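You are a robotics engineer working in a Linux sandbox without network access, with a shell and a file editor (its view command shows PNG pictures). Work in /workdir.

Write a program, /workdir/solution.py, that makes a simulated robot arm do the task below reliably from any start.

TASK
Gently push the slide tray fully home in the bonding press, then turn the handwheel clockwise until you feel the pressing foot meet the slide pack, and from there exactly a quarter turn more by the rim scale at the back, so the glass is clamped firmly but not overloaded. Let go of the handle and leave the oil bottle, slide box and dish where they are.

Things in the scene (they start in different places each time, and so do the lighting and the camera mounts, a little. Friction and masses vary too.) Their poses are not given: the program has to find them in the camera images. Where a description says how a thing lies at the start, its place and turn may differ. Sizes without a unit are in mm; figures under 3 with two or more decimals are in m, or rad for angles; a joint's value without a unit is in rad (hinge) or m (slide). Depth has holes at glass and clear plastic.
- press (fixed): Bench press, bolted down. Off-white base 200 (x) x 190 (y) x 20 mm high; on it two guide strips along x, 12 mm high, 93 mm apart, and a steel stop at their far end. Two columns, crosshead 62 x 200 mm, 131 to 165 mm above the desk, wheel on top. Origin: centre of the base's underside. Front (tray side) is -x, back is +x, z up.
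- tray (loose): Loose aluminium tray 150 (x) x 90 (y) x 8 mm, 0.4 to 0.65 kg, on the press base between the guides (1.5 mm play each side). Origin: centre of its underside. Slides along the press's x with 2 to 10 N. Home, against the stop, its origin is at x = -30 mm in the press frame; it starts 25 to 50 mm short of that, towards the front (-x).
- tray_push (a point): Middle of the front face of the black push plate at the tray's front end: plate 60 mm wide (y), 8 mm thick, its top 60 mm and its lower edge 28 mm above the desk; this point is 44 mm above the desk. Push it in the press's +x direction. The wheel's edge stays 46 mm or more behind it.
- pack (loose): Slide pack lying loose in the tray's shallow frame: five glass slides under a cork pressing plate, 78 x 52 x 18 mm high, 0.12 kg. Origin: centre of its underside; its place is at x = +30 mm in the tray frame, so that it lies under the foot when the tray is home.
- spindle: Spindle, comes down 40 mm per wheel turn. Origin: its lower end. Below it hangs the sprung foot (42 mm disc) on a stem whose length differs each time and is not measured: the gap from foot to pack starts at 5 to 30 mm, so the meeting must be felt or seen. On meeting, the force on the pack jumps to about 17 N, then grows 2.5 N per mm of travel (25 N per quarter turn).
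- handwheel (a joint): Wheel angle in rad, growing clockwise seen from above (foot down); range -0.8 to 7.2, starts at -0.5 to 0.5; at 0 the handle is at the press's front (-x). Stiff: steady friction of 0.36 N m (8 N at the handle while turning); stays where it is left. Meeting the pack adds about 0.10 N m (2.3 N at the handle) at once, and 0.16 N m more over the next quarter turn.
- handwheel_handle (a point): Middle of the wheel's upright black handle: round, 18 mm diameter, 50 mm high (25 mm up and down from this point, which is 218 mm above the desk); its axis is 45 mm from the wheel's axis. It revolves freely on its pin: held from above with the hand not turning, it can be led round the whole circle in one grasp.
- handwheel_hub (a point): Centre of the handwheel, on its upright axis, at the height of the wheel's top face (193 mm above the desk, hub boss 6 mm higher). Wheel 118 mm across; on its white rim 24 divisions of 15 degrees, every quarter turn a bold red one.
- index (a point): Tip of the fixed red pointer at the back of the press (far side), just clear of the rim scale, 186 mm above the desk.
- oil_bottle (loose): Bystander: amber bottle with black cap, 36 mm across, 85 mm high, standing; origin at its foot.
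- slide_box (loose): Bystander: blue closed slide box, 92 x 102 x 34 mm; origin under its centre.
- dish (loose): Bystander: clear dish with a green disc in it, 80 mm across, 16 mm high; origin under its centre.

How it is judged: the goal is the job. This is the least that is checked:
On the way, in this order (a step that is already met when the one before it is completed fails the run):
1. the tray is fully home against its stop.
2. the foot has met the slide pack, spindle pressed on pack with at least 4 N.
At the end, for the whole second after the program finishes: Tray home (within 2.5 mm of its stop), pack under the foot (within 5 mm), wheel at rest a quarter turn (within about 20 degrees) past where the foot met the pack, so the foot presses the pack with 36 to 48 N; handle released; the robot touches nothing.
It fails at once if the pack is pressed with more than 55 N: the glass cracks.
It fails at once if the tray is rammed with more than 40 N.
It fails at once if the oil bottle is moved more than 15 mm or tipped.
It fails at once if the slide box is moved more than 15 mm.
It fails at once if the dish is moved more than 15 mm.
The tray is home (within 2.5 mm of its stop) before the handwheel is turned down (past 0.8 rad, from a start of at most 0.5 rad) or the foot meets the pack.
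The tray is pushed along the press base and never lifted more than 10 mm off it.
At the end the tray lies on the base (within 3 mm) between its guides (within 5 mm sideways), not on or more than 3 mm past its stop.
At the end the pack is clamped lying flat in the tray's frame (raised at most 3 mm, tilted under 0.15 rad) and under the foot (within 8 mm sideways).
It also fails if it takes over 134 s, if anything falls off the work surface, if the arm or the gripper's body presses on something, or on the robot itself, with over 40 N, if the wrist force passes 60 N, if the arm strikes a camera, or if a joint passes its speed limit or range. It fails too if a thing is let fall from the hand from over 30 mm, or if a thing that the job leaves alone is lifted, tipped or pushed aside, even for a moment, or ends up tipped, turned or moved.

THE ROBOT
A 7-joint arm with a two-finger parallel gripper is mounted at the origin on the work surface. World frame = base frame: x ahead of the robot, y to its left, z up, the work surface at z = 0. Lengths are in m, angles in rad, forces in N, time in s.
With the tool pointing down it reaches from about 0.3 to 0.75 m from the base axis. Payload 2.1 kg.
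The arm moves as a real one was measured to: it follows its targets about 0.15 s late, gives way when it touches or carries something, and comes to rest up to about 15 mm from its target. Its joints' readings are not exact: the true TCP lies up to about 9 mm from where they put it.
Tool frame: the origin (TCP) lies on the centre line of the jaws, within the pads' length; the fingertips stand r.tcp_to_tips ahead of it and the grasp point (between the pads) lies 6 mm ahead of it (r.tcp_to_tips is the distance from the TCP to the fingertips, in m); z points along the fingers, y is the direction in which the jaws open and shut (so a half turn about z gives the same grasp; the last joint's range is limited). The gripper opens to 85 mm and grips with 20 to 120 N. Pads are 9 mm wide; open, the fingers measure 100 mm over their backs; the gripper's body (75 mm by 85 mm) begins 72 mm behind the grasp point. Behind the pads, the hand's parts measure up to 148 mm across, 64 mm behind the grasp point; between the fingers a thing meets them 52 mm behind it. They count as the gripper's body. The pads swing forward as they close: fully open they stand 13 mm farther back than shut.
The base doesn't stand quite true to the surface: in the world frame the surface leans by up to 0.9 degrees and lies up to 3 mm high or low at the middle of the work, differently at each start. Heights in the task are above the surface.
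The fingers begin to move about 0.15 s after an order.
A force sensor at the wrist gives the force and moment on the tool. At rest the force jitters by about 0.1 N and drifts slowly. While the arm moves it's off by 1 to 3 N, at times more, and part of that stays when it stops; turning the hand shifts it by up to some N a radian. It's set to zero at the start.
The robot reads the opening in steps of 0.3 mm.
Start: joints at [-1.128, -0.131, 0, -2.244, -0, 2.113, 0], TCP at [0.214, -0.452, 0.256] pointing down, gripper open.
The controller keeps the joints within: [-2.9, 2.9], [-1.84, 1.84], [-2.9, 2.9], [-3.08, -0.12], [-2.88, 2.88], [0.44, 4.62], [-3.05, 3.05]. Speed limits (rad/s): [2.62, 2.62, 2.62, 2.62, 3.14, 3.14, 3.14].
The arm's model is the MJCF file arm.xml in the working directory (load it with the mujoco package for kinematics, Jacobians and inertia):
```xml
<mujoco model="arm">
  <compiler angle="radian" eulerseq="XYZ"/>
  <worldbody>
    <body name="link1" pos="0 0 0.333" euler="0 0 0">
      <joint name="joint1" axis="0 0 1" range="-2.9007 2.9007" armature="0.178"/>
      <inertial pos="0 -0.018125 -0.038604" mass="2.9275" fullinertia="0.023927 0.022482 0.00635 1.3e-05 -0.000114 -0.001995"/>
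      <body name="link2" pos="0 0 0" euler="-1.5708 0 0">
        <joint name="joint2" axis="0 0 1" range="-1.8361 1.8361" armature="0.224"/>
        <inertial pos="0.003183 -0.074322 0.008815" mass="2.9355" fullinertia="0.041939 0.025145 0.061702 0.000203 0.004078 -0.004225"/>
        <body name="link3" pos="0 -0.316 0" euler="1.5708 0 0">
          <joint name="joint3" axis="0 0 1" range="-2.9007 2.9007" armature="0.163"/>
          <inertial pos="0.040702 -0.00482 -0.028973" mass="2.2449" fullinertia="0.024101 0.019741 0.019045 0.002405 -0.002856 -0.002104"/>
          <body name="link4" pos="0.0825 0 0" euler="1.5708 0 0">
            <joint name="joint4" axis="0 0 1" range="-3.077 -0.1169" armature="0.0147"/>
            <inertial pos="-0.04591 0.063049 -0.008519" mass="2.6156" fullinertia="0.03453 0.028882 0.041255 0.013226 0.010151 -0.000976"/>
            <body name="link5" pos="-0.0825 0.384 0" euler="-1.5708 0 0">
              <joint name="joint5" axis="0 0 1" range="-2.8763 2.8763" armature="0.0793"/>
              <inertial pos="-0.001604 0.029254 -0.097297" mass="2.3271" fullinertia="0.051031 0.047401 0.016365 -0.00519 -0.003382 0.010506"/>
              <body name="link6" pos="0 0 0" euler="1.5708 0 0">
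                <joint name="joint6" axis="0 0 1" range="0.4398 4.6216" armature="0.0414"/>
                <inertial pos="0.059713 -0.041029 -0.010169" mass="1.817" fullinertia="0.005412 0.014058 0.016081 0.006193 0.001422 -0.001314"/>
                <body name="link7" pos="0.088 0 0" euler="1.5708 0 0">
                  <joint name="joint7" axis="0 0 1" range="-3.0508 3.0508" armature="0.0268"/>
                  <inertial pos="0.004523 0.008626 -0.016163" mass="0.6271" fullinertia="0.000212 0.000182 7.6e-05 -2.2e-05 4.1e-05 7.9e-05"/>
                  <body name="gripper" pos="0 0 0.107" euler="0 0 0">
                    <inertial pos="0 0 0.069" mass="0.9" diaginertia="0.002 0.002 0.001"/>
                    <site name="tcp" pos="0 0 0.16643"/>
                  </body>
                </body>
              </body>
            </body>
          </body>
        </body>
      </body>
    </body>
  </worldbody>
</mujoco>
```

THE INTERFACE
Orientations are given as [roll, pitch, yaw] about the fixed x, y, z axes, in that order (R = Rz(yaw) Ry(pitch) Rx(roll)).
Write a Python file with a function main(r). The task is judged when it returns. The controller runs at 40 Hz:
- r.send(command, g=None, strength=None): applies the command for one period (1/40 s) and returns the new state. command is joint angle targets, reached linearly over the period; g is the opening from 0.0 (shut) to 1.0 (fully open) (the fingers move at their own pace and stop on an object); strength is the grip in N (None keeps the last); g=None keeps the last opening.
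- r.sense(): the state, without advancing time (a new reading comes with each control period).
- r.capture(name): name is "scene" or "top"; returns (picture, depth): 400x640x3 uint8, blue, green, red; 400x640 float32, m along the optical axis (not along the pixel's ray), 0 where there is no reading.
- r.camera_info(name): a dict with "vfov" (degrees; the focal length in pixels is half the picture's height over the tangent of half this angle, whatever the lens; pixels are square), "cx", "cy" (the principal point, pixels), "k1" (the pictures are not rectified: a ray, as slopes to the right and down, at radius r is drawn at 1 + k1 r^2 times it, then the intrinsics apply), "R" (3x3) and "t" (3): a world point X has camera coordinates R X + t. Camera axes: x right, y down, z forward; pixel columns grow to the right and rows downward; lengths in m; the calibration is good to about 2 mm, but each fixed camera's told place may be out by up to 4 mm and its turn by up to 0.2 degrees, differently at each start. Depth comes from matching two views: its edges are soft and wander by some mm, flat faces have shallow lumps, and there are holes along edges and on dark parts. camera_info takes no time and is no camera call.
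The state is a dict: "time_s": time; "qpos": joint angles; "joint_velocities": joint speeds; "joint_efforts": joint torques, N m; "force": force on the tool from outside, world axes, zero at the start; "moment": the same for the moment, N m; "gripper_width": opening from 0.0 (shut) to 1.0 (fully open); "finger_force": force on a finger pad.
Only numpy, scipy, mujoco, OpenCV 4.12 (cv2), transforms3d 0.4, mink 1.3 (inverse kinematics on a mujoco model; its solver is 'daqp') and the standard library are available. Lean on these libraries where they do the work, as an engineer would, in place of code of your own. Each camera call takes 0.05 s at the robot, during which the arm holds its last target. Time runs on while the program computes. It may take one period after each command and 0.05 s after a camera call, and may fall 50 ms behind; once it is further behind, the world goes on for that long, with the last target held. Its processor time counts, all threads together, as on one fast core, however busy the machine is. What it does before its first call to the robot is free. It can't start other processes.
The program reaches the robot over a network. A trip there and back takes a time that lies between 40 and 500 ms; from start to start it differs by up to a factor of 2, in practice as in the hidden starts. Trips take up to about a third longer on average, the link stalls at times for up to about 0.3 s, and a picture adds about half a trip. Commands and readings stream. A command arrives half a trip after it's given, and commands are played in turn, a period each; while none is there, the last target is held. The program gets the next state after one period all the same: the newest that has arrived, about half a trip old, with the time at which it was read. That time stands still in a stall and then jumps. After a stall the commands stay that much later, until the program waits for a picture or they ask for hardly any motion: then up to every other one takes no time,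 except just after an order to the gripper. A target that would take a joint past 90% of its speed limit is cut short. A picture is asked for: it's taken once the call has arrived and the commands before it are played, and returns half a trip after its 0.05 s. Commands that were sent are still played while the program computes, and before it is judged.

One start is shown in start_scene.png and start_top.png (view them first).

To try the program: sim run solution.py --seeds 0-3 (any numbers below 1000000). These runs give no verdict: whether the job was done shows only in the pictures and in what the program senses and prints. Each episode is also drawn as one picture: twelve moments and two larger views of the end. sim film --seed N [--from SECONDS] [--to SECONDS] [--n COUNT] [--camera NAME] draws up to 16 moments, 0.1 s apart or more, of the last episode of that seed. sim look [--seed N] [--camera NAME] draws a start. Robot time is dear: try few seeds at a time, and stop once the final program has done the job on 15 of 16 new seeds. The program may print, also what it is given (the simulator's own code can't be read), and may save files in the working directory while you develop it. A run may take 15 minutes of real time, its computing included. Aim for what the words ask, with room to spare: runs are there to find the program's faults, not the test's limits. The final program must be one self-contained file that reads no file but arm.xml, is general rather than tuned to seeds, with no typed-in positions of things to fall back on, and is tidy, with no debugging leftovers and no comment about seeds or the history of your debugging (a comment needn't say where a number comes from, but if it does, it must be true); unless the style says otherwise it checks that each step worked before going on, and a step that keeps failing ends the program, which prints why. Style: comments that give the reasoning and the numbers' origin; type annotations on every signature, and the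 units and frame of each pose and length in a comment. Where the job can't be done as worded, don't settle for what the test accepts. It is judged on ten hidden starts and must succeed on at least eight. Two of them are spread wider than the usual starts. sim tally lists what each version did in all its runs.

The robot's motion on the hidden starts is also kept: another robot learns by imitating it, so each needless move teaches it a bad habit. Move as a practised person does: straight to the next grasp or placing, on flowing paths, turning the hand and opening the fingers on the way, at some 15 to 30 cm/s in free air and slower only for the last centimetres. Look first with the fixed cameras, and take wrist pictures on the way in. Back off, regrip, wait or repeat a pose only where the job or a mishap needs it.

View /workdir/start_scene.png

View /workdir/start_top.png

```bash
cd /workdir; ls -la; sim --help; sim run --help; sim look --help; sim film --help; nproc; python -V
```

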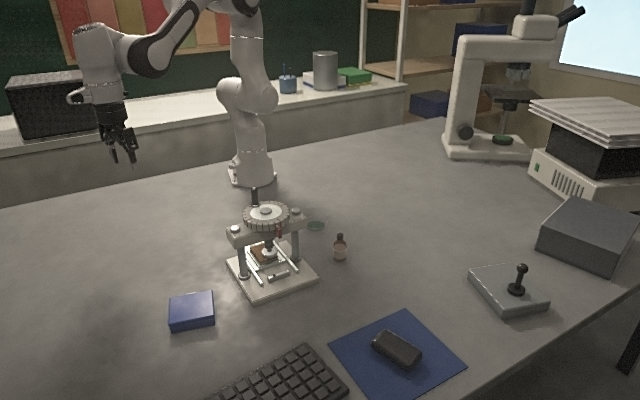

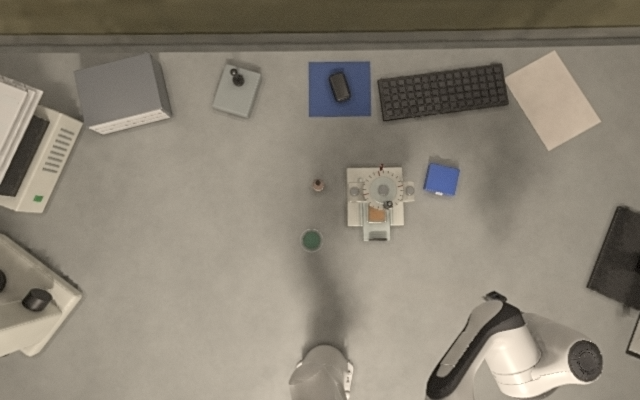

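```text
total 652
drwxr-xr-x  3 agent agent   4096 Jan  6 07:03 .
drwxr-xr-x 23 root  root    4096 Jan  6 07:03 ..
-rw-r--r--  1 agent agent   2521 Jan  1  1970 arm.xml
drwxr-xr-x  2 agent agent   4096 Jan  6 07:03 pics
-rw-r--r--  1 agent agent 341283 Jan  1  1970 start_scene.png
-rw-r--r--  1 agent agent 306571 Jan  1  1970 start_top.png
usage: sim [-h] {run,look,film,tally} ...

positional arguments:
  {run,look,film,tally}

options:
  -h, --help            show this help message and exit
usage: sim run [-h] [--seeds SEEDS] [--film] program

positional arguments:
  program

options:
  -h, --help     show this help message and exit
  --seeds SEEDS
  --film
usage: sim look [-h] [--seed SEED] [--camera CAMERA]

options:
  -h, --help       show this help message and exit
  --seed SEED
  --camera CAMERA
usage: sim film [-h] [--seed SEED] [--from START] [--to STOP] [--n N]
                [--camera CAMERA]

options:
  -h, --help       show this help message and exit
  --seed SEED
  --from START
  --to STOP
  --n N
  --camera CAMERA
4
Python 3.13.15
```

```bash
cd /workdir; mkdir -p data; cat > grab.py <<'E'
import numpy as np, pickle, time, os
def main(r):
    d={}
    for n in ("top","scene"):
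        d[n]=[r.capture(n) for _ in range(2)]; d[n+"_info"]=r.camera_info(n)
    d["s"]=r.sense(); d["tips"]=r.tcp_to_tips
    print(d["s"], d["tips"], d["top_info"], d["scene_info"], [a for a in dir(r) if not a.startswith('_')])
    pickle.dump(d,open(f"data/g{time.time_ns()}.pkl","wb"))
E
sim run grab.py --seeds 0-5; ls data pics; sim look --seed 1
```

```text
seed 0: ran (3.87 s)
  peaks (forces smoothed over 0.04 s; joint_speed as a share of its limit): {'wrist_N': 0.05, 'joint_speed': 0.0}
  printed:
    {'time_s': 2.3833, 'qpos': array([-1.12800509e+00, -1.31416018e-01,  2.77964149e-05, -2.24560874e+00,
            5.29222618e-06,  2.11262616e+00, -2.19544606e-06]), 'joint_velocities': array([-2.67116886e-04,  7.96809419e-05, -3.05335393e-04,  5.22513651e-04,
            2.36984964e-04, -4.32309207e-04, -1.67274429e-04]), 'joint_efforts': array([ -0.0943064 , -26.24780066,  -0.24784795,  23.67083739,
             0.69259105,   2.54113738,   0.07989381]), 'force': array([ 0.0849655 ,  0.0605185 , -0.12948205]), 'moment': array([1.27513208e-03, 8.35238052e-05, 4.57030186e-03]), 'finger_force': 0.0, 'gripper_width': 0.9990163934426229} 0.025 {'vfov': 56.457447690195096, 'cx': 320.2778114868288, 'cy': 198.63073102402643, 'k1': 0.018557054502734278, 'R': array([[-0.00591671, -0.99996339, -0.00618194],
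           [-0.99331948,  0.00658964, -0.11520843],
           [ 0.11524494,  0.00545899, -0.9933221 ]]), 't': array([-0.01256586,  0.56666833,  1.22304541])} {'vfov': 52.48543619232419, 'cx': 321.28690503842597, 'cy': 203.7535533123361, 'k1': -0.023607028075422344, 'R': array([[ 0.49773198,  0.86726959,  0.01031139],
           [ 0.44183888, -0.24330816, -0.86346948],
           [-0.74635198,  0.43433235, -0.50429568]]), 't': array([-0.27014167, -0.11849759,  1.61702869])} ['IKError', 'camera_info', 'capture', 'send', 'sense', 'tcp_to_tips']
seed 1: ran (3.46 s)
  peaks (forces smoothed over 0.04 s; joint_speed as a share of its limit): {'wrist_N': 0.04, 'joint_speed': 0.0}
  printed:
    {'time_s': 2.0, 'qpos': array([-1.12799956e+00, -1.31412869e-01, -1.08955397e-06, -2.24561494e+00,
            1.79217988e-06,  2.11262863e+00,  4.99361925e-06]), 'joint_velocities': array([-6.84626567e-05,  2.52801203e-04,  3.96984624e-04, -1.32657586e-04,
            1.64356529e-05,  1.49361851e-04, -5.04924303e-04]), 'joint_efforts': array([  0.29860292, -26.32514412,   0.19667608,  23.64397815,
             0.70043862,   2.52662749,   0.08858104]), 'force': array([ 0.06351277, -0.11308537,  0.01431303]), 'moment': array([0.00087823, 0.00425377, 0.00090505]), 'finger_force': 0.0, 'gripper_width': 0.9990163934426229} 0.025 {'vfov': 56.457447690195096, 'cx': 320.2778114868288, 'cy': 198.63073102402643, 'k1': 0.018557054502734278, 'R': array([[-2.01322552e-02, -9.99796986e-01, -8.23933781e-04],
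           [-9.93479975e-01,  2.00975355e-02, -1.12221336e-01],
           [ 1.12215112e-01, -1.44070686e-03, -9.93682894e-01]]), 't': array([0.00818091, 0.56600427, 1.24599417])} {'vfov': 52.48543619232419, 'cx': 321.28690503842597, 'cy': 203.7535533123361, 'k1': -0.023607028075422344, 'R': array([[ 5.17299595e-01,  8.55804151e-01,  6.20386827e-04],
           [ 4.03344523e-01, -2.43166250e-01, -8.82147023e-01],
           [-7.54794227e-01,  4.56584527e-01, -4.70973719e-01]]), 't': array([-0.28816135, -0.09906388,  1.60943346])} ['IKError', 'camera_info', 'capture', 'send', 'sense', 'tcp_to_tips']
seed 2: ran (3.38 s)
  peaks (forces smoothed over 0.04 s; joint_speed as a share of its limit): {'wrist_N': 0.04, 'joint_speed': 0.0}
  printed:
    {'time_s': 1.925, 'qpos': array([-1.12800400e+00, -1.31415924e-01,  4.37169733e-05, -2.24561441e+00,
            1.13284641e-06,  2.11263142e+00,  1.40674944e-06]), 'joint_velocities': array([ 0.00025865,  0.00014973, -0.00030865,  0.00023207, -0.00038519,
           -0.00031487,  0.00105034]), 'joint_efforts': array([ -0.19275825, -26.22150531,  -0.3570956 ,  23.67337037,
             0.69741354,   2.54552379,   0.09180038]), 'force': array([-0.1240425 ,  0.00320632, -0.00778087]), 'moment': array([ 0.0021161 ,  0.00285279, -0.00130077]), 'finger_force': 0.0, 'gripper_width': 0.9990163934426229} 0.025 {'vfov': 56.457447690195096, 'cx': 320.2778114868288, 'cy': 198.63073102402643, 'k1': 0.018557054502734278, 'R': array([[ 0.01480165, -0.99975086,  0.01670712],
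           [-0.99243821, -0.01672549, -0.12160038],
           [ 0.12184952, -0.0147809 , -0.99243852]]), 't': array([-0.0259864 ,  0.56801497,  1.24228777])} {'vfov': 52.48543619232419, 'cx': 321.28690503842597, 'cy': 203.7535533123361, 'k1': -0.023607028075422344, 'R': array([[ 0.49208903,  0.8704678 , -0.0115848 ],
           [ 0.43201936, -0.25573726, -0.86484549],
           [-0.75578282,  0.42057612, -0.50190444]]), 't': array([-0.25678243, -0.12900799,  1.62677903])} ['IKError', 'camera_info', 'capture', 'send', 'sense', 'tcp_to_tips']
seed 3: ran (3.22 s)
  peaks (forces smoothed over 0.04 s; joint_speed as a share of its limit): {'wrist_N': 0.07, 'joint_speed': 0.0}
  printed:
    {'time_s': 1.775, 'qpos': array([-1.12799874e+00, -1.31419909e-01,  7.72927487e-05, -2.24562017e+00,
            4.68351196e-06,  2.11262062e+00,  2.90660180e-06]), 'joint_velocities': array([ 6.11612228e-05, -1.61023430e-05,  2.68160393e-04, -7.59331358e-04,
           -3.87910702e-04,  1.95345271e-04,  9.58498801e-04]), 'joint_efforts': array([ -0.39792517, -26.51768699,  -0.61364861,  23.58643415,
             0.68654547,   2.50772139,   0.07667494]), 'force': array([-0.21592508, -0.02428898,  0.03302844]), 'moment': array([ 0.00144623,  0.00121346, -0.00165686]), 'finger_force': 0.0, 'gripper_width': 0.9990163934426229} 0.025 {'vfov': 56.457447690195096, 'cx': 320.2778114868288, 'cy': 198.63073102402643, 'k1': 0.018557054502734278, 'R': array([[ 0.02343192, -0.99963965, -0.0130967 ],
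           [-0.99422941, -0.02192933, -0.10500948],
           [ 0.10468444,  0.0154817 , -0.99438498]]), 't': array([3.18381096e-04, 5.44063136e-01, 1.25017795e+00])} {'vfov': 52.48543619232419, 'cx': 321.28690503842597, 'cy': 203.7535533123361, 'k1': -0.023607028075422344, 'R': array([[ 0.49668886,  0.86791168,  0.00542985],
           [ 0.44796791, -0.25099483, -0.85809461],
           [-0.74338747,  0.42863843, -0.51346291]]), 't': array([-0.26141385, -0.14130986,  1.62539765])} ['IKError', 'camera_info', 'capture', 'send', 'sense', 'tcp_to_tips']
seed 4: ran (3.83 s)
  peaks (forces smoothed over 0.04 s; joint_speed as a share of its limit): {'wrist_N': 0.07, 'joint_speed': 0.0}
  printed:
    {'time_s': 2.3417, 'qpos': array([-1.12800146e+00, -1.31416811e-01, -1.78612821e-06, -2.24561362e+00,
            7.77911195e-08,  2.11262224e+00, -1.12332719e-06]), 'joint_velocities': array([-2.93283127e-06,  2.26770666e-05, -3.63221614e-04,  7.33361013e-04,
            3.48659560e-04, -1.17948945e-04,  3.32524339e-04]), 'joint_efforts': array([  0.24437647, -26.42060954,   0.13315126,  23.62348609,
             0.70171917,   2.51271227,   0.08696707]), 'force': array([ 0.03456875, -0.15982418,  0.04733575]), 'moment': array([ 0.00027616, -0.00287026, -0.00201432]), 'finger_force': 0.0, 'gripper_width': 0.9990163934426229} 0.025 {'vfov': 56.457447690195096, 'cx': 320.2778114868288, 'cy': 198.63073102402643, 'k1': 0.018557054502734278, 'R': array([[ 0.01317477, -0.99984728, -0.01148189],
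           [-0.99285798, -0.01171927, -0.11872525],
           [ 0.11857256,  0.01296406, -0.99286076]]), 't': array([-0.00231379,  0.57089412,  1.24976173])} {'vfov': 52.48543619232419, 'cx': 321.28690503842597, 'cy': 203.7535533123361, 'k1': -0.023607028075422344, 'R': array([[ 0.49238714,  0.87022703, -0.01611903],
           [ 0.41036026, -0.24844025, -0.87742914],
           [-0.76756717,  0.42542021, -0.47943538]]), 't': array([-0.27284802, -0.08394562,  1.62488418])} ['IKError', 'camera_info', 'capture', 'send', 'sense', 'tcp_to_tips']
seed 5: ran (2.88 s)
  peaks (forces smoothed over 0.04 s; joint_speed as a share of its limit): {'wrist_N': 0.05, 'joint_speed': 0.0}
  printed:
    {'time_s': 1.475, 'qpos': array([-1.12800099e+00, -1.31409363e-01,  3.81245377e-05, -2.24561351e+00,
           -8.91494897e-07,  2.11262799e+00,  1.28321469e-06]), 'joint_velocities': array([ 2.47246560e-04, -3.26978707e-04, -5.26163654e-04,  9.14851530e-05,
            1.06259096e-04, -1.25946093e-04, -1.98918481e-04]), 'joint_efforts': array([ -0.15924625, -26.13467023,  -0.31219997,  23.68912216,
             0.69507784,   2.55800309,   0.07326814]), 'force': array([-0.01739943, -0.21917407, -0.11162312]), 'moment': array([-0.0046005 ,  0.00584088, -0.00083589]), 'finger_force': 0.0, 'gripper_width': 0.9990163934426229} 0.025 {'vfov': 56.457447690195096, 'cx': 320.2778114868288, 'cy': 198.63073102402643, 'k1': 0.018557054502734278, 'R': array([[-0.01480699, -0.99988119,  0.00428452],
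           [-0.993807  ,  0.01424481, -0.11020315],
           [ 0.11012903, -0.00588977, -0.99389985]]), 't': array([-0.00598941,  0.55552942,  1.23702643])} {'vfov': 52.48543619232419, 'cx': 321.28690503842597, 'cy': 203.7535533123361, 'k1': -0.023607028075422344, 'R': array([[ 0.50076044,  0.86508053,  0.02957461],
           [ 0.43578327, -0.22244182, -0.87213106],
           [-0.74788497,  0.44961686, -0.48837768]]), 't': array([-0.27708935, -0.11631451,  1.61739123])} ['IKError', 'camera_info', 'capture', 'send', 'sense', 'tcp_to_tips']
6 run
data:
g1799219047729374439.pkl
g1799219047814657684.pkl
g1799219047843997003.pkl
g1799219047955423616.pkl
g1799219051624789537.pkl
g1799219052062178951.pkl

pics:
picture: /workdir/pics/look_1.png
```

```bash
cd /workdir; cat > view.py <<'E'
import numpy as np, pickle, glob, cv2
fs=sorted(glob.glob('data/g*.pkl'))
def cloud(depth,info):
    f=200/np.tan(np.radians(info['vfov'])/2)
    v,u=np.mgrid[:400,:640]
    d=np.stack([(u-info['cx'])/f,(v-info['cy'])/f],-1); s=d.copy()
    for _ in range(4): s=d/(1+info['k1']*(s**2).sum(-1,keepdims=True))
    P=np.dstack([s,np.ones((400,640))])*depth[...,None]
    return (P-info['t'])@info['R']
def proj(X,info):
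    f=200/np.tan(np.radians(info['vfov'])/2)
    c=X@info['R'].T+info['t']; s=c[...,:2]/c[...,2:]; s=s*(1+info['k1']*(s**2).sum(-1,keepdims=True))
    return s*f+[info['cx'],info['cy']]
if __name__=="__main__":
  for cam in ('top','scene'):
    rows=[]
    for fn in fs:
        d=pickle.load(open(fn,'rb'))
        P=cloud(d['top'][0][1],d['top_info'])
        m=(P[...,2]>.18)&(P[...,2]<.2)&(P[...,0]>.35)&(P[...,0]<.8)&(abs(P[...,1])<.35)
        c=np.median(P[m],0); print(c)
        c[2]=.11
        u,v=proj(c,d[cam+'_info']).astype(int)
        im,de=d[cam][0]; P=cloud(de,d[cam+'_info'])
        z=cv2.applyColorMap(np.clip(P[...,2]/.25*255,0,255).astype('u1'),cv2.COLORMAP_TURBO); z[de==0]=0
        sl=np.s_[v-55:v+65,u-60:u+60]
        rows.append(np.hstack([cv2.resize(im[sl],None,fx=4,fy=4,interpolation=cv2.INTER_CUBIC),cv2.resize(z[sl],None,fx=4,fy=4,interpolation=cv2.INTER_NEAREST)]))
    cv2.imwrite(f'pics/{cam}.png',np.hstack([np.vstack(rows[:3]),np.vstack(rows[3:6])]))
E
python view.py
```

View /workdir/pics/top.png

View /workdir/pics/scene.png

View /workdir/pics/look_1.png

```text
[ 0.60861868 -0.06802826  0.19139655]
[0.5690867  0.21418471 0.18915115]
[0.65056084 0.00549473 0.19682754]
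[ 0.63544969 -0.14271114  0.19698636]
[0.59315812 0.01988951 0.19346097]
[ 0.63648888 -0.06498754  0.19525111]
[ 0.60861868 -0.06802826  0.19139655]
[0.5690867  0.21418471 0.18915115]
[0.65056084 0.00549473 0.19682754]
[ 0.63544969 -0.14271114  0.19698636]
[0.59315812 0.01988951 0.19346097]
[ 0.63648888 -0.06498754  0.19525111]
```

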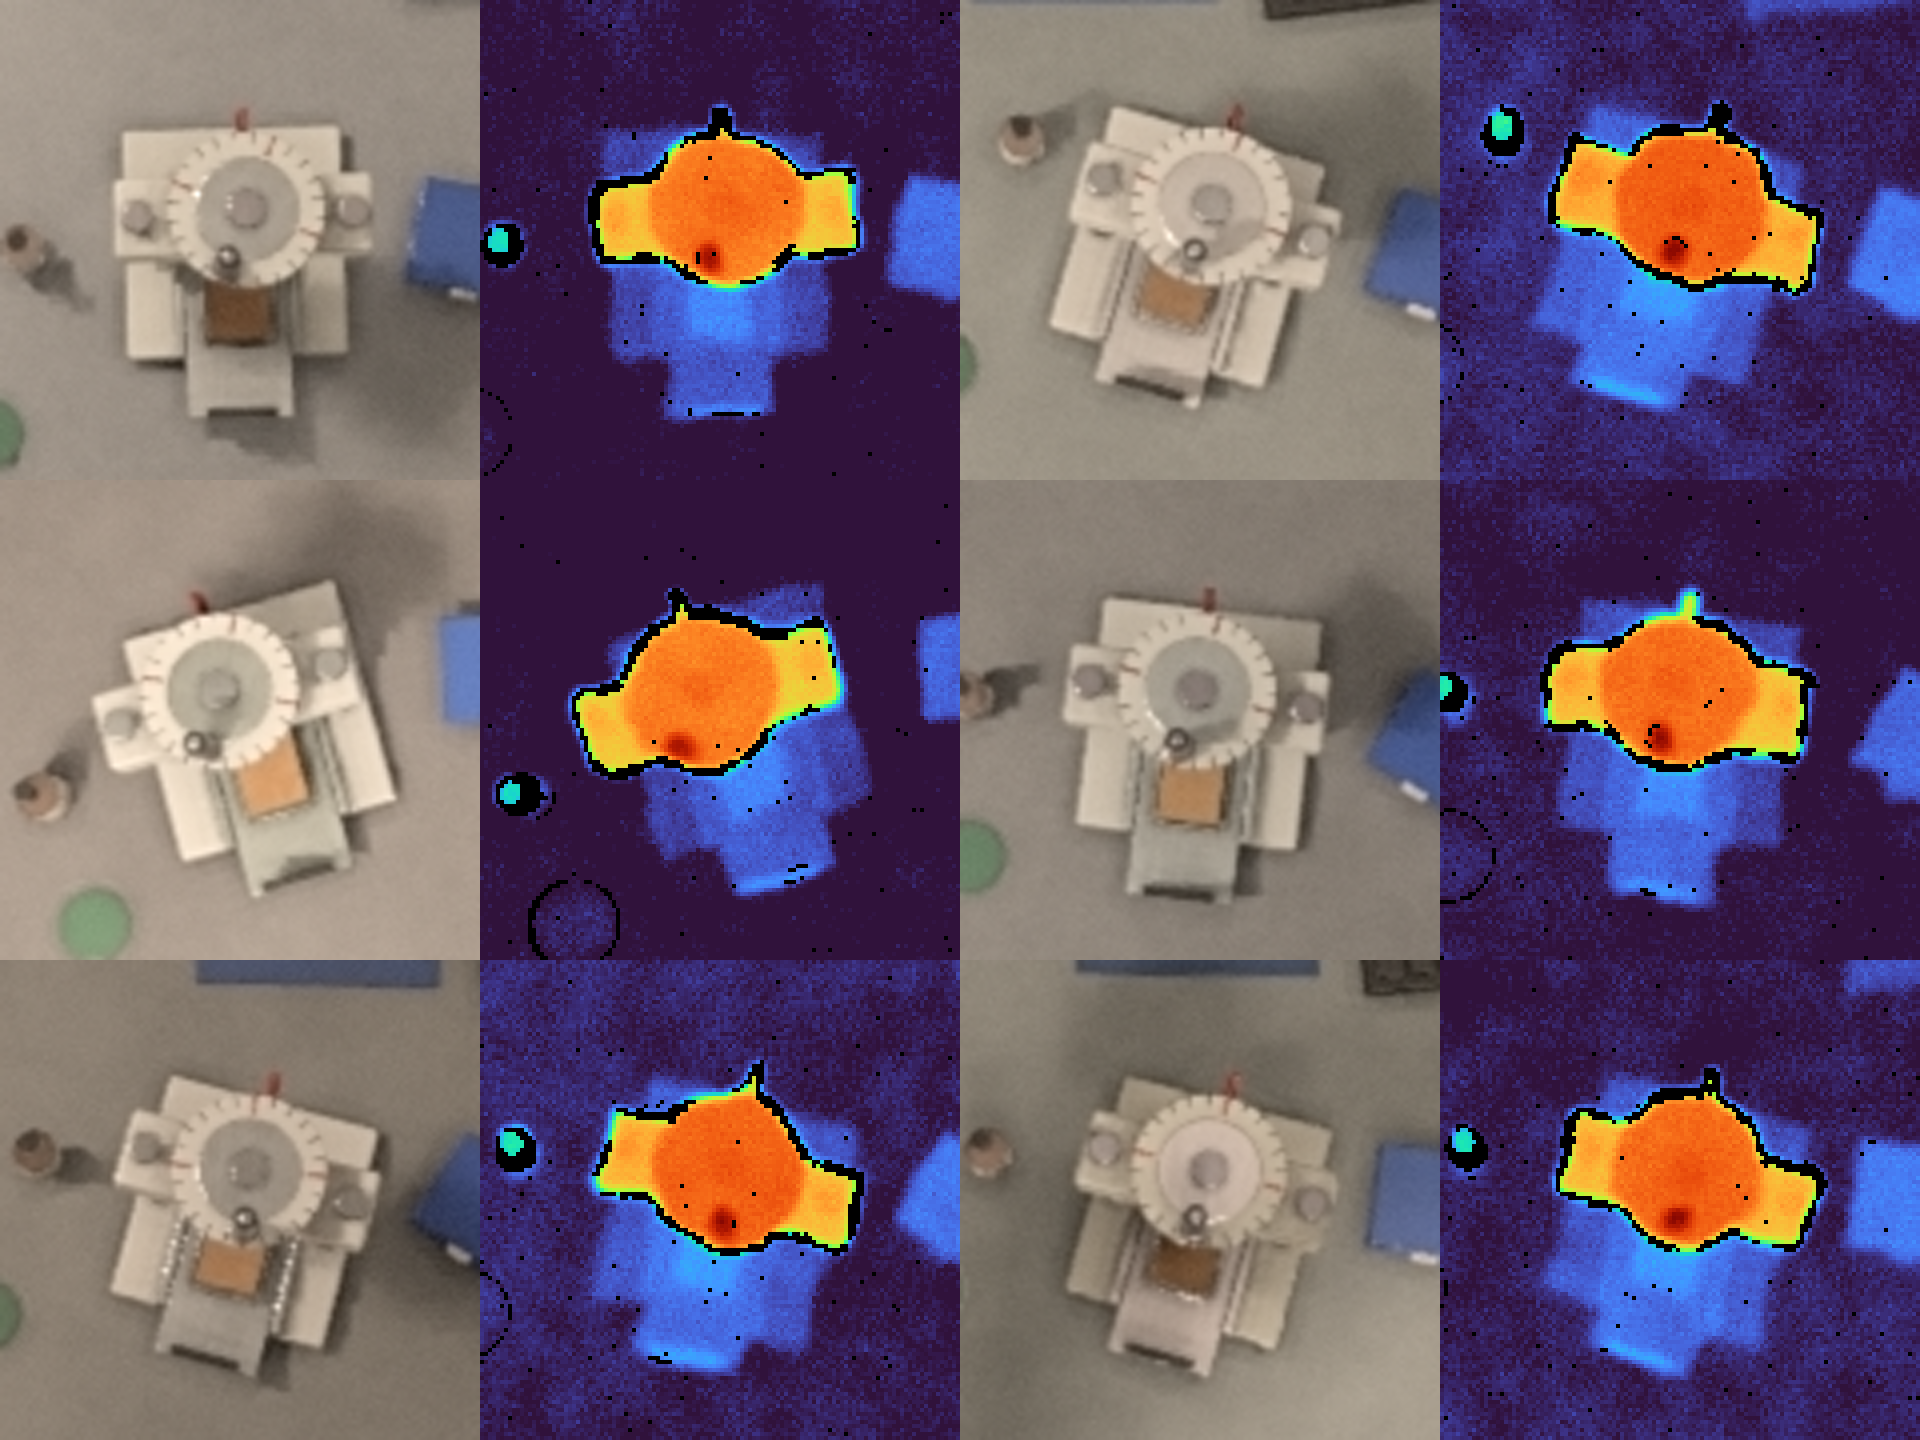

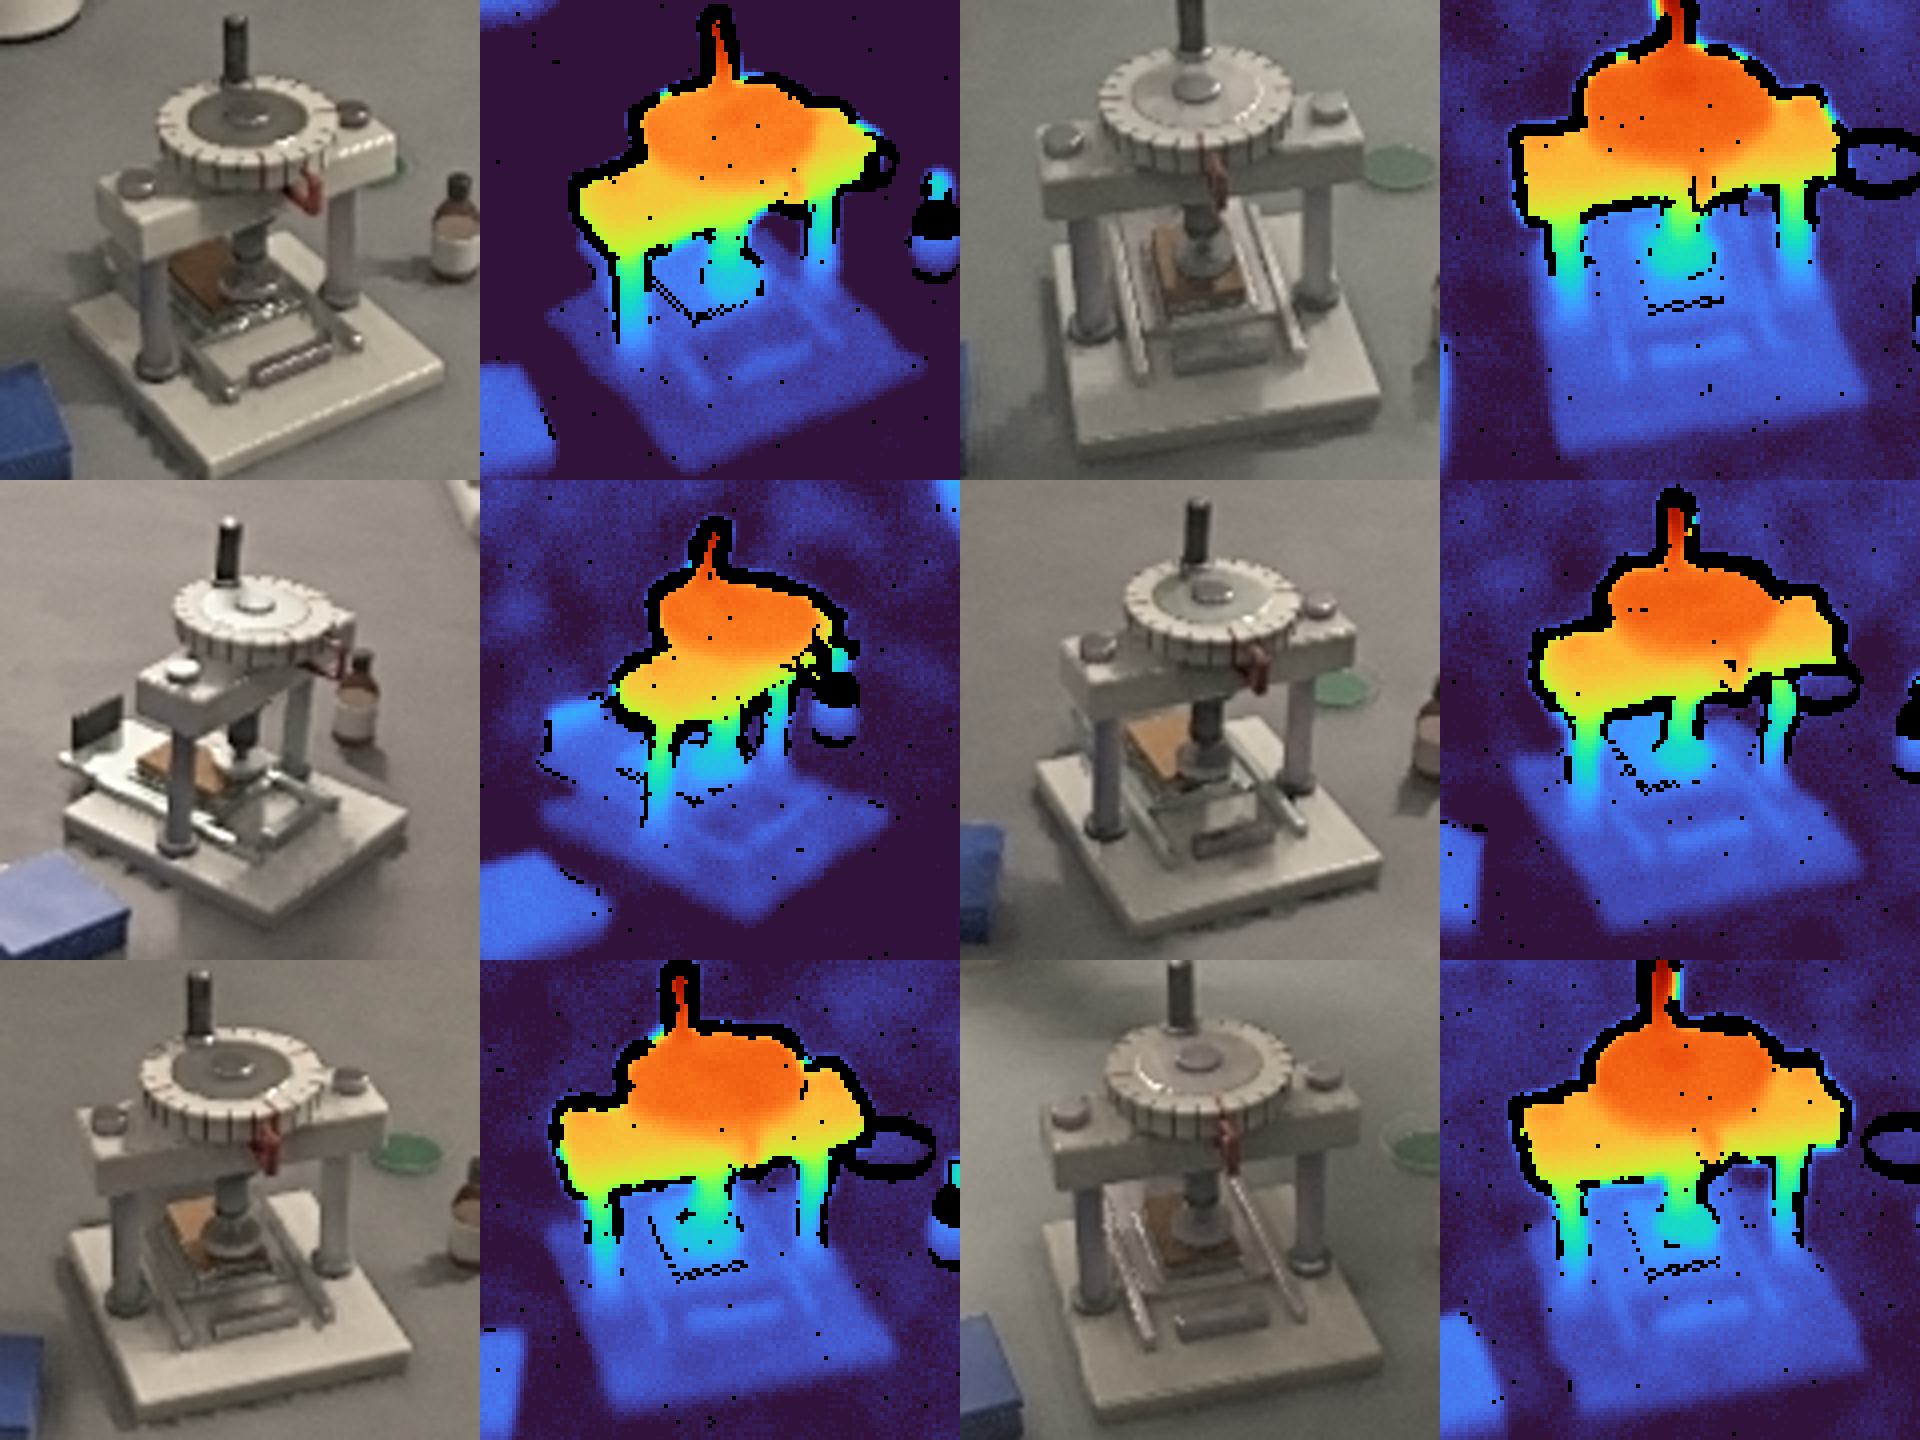

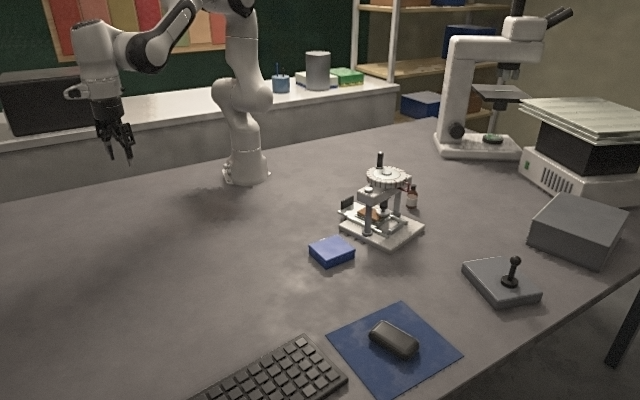

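```bash
cd /workdir; cat > perc.py <<'E'
import numpy as np, cv2
from scipy.optimize import least_squares, minimize
from scipy.ndimage import map_coordinates
from scipy.spatial.transform import Rotation

class View:
    def __init__(self, picture, depth, info):
        self.info=info; self.picture=picture
        self.grey=cv2.cvtColor(picture,cv2.COLOR_BGR2GRAY).astype(np.float32)
        self.focal=depth.shape[0]/2/np.tan(np.radians(info['vfov'])/2)
        self.eye=-info['R'].T@info['t']
        self.depth=depth
    def rays(self,u,v):
        i=self.info
        d=np.stack([u-i['cx'],v-i['cy']],-1)/self.focal; s=d
        for _ in range(2): s=d/(1+i['k1']*(s**2).sum(-1,keepdims=True))
        return np.concatenate([s,np.ones_like(s[...,:1])],-1)@i['R']
    def points(self,step=1):
        v,u=np.nonzero(self.depth[::step,::step]>0); v=v*step;u=u*step
        return self.eye+self.rays(u,v)*self.depth[v,u,None]
    def pixels(self,X):
        i=self.info
        c=X@i['R'].T+i['t']; s=c[...,:2]/c[...,2:]
        return s*(1+i['k1']*(s**2).sum(-1,keepdims=True))*self.focal+[i['cx'],i['cy']]
    def shade(self,X):
        p=self.pixels(X)
        return map_coordinates(self.grey,[p[...,1],p[...,0]],order=1,mode='nearest')

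def desk_plane(P):
    P=P[(abs(P[:,2])<.02)&(np.hypot(P[:,0]-.5,P[:,1])<.45)]
    A=np.c_[P[:,:2],np.ones(len(P))]; keep=np.ones(len(P),bool)
    for tol in (.008,.004,.003,.003):
        c=np.linalg.lstsq(A[keep],P[keep,2],rcond=None)[0]; keep=abs(A@c-P[:,2])<tol
    return c
def frame(plane,x,y,yaw):
    z=np.array([-plane[0],-plane[1],1]); z/=np.linalg.norm(z)
    ey=np.cross(z,[np.cos(yaw),np.sin(yaw),0]); ey/=np.linalg.norm(ey)
    return np.c_[np.cross(ey,z),ey,z],np.array([x,y,plane@[x,y,1]])
def coarse(P,plane):
    h=P[:,2]-P[:,:2]@plane[:2]-plane[2]
    rad=np.hypot(P[:,0],P[:,1])
    Q=P[(h>.15)&(h<.21)&(rad>.3)&(rad<.9)&(P[:,0]>.25)]
    cell=.01; idx=((Q[:,:2]+1)/cell).astype(int)
    g=np.zeros((200,200),np.uint8); g[idx[:,0],idx[:,1]]=1
    n,lab=cv2.connectedComponents(g); l=lab[idx[:,0],idx[:,1]]
    best=None
    for k in range(1,n):
        q=Q[l==k,:2]
        if len(q)<100: continue
        w,v=np.linalg.eigh(np.cov(q.T)); e=np.linalg.norm(np.sqrt(w)-[.025,.050])
        if best is None or e<best[0]: best=(e,q.mean(0),v[:,0],np.sqrt(w))
    e,c,ax,sw=best
    if ax@c<0: ax=-ax
    return np.array([*c,np.arctan2(ax[1],ax[0])]),sw
E
cat > t1.py <<'E'
from perc import *; import pickle,glob
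rows=[];acc={}
for fn in sorted(glob.glob('data/g*.pkl')):
    d=pickle.load(open(fn,'rb')); t=View(*d['top'][0],d['top_info']); s=View(*d['scene'][0],d['scene_info'])
    P=t.points(2); pl=desk_plane(P); p,sw=coarse(P,pl); print(pl.round(4),desk_plane(s.points(2)).round(4),p.round(4),sw.round(4), coarse(s.points(1),desk_plane(s.points(2)))[0].round(4), abs(d['top'][0][1]-d['top'][1][1]).mean())
    R,o=frame(pl,*p); row=[]
    for z in (.193,.165,.02):
        x,y=np.meshgrid(np.linspace(.12,-.18,450),np.linspace(.12,-.12,360),indexing='ij')
        X=np.dstack([x,y,x*0+z])@R.T+o; px=t.pixels(X).astype('f4')
        im=cv2.remap(t.picture,px[...,0],px[...,1],cv2.INTER_CUBIC)
        f=lambda x,y:(int((.12-y)*1500),int((.12-x)*1500))
        if z==.193: cv2.circle(im,f(0,0),int(.059*1500),(0,255,0));cv2.circle(im,f(0,0),int(.045*1500),(255,0,0))
        if z==.165: cv2.rectangle(im,f(.031,.1),f(-.031,-.1),(0,255,0))
        if z==.02: cv2.rectangle(im,f(.1,.095),f(-.1,-.095),(0,255,0))
        row.append(im)
    rows.append(np.hstack(row))
cv2.imwrite('pics/o.png',np.hstack([np.vstack(rows[:3]),np.vstack(rows[3:6])]))
E
python t1.py
```

View /workdir/pics/o.png

```text
[ 0.0148  0.0008 -0.0109] [ 0.0158  0.004  -0.0149] [ 0.6075 -0.0662  0.0481] [0.0247 0.0479] [ 0.6204 -0.0757  0.0292] 0.030052068
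[-0.0132  0.0039  0.0023] [-0.0122  0.0028  0.0063] [0.5687 0.216  0.2867] [0.0254 0.0484] [0.5922 0.1861 0.2529] 0.029324953
[0.0058 0.01   0.0009] [0.0022 0.0157 0.0006] [ 6.438e-01  6.000e-04 -2.616e-01] [0.0256 0.0462] [ 0.6572 -0.0101 -0.2241] 0.030535137
[0.0006 0.0094 0.0067] [-0.0026  0.0114  0.0078] [ 0.632  -0.1373 -0.288 ] [0.0244 0.0485] [ 0.6396 -0.1463 -0.2914] 0.03049567
[-0.0003  0.0127  0.0001] [-0.0034  0.0112  0.0041] [ 0.5907  0.022  -0.1312] [0.024  0.0481] [ 0.6084  0.0069 -0.1531] 0.03132761
[-0.0099 -0.0031  0.0101] [-0.0119 -0.0007  0.0109] [ 0.6298 -0.0637 -0.2344] [0.0255 0.0461] [ 0.6447 -0.0718 -0.2749] 0.029652787
```

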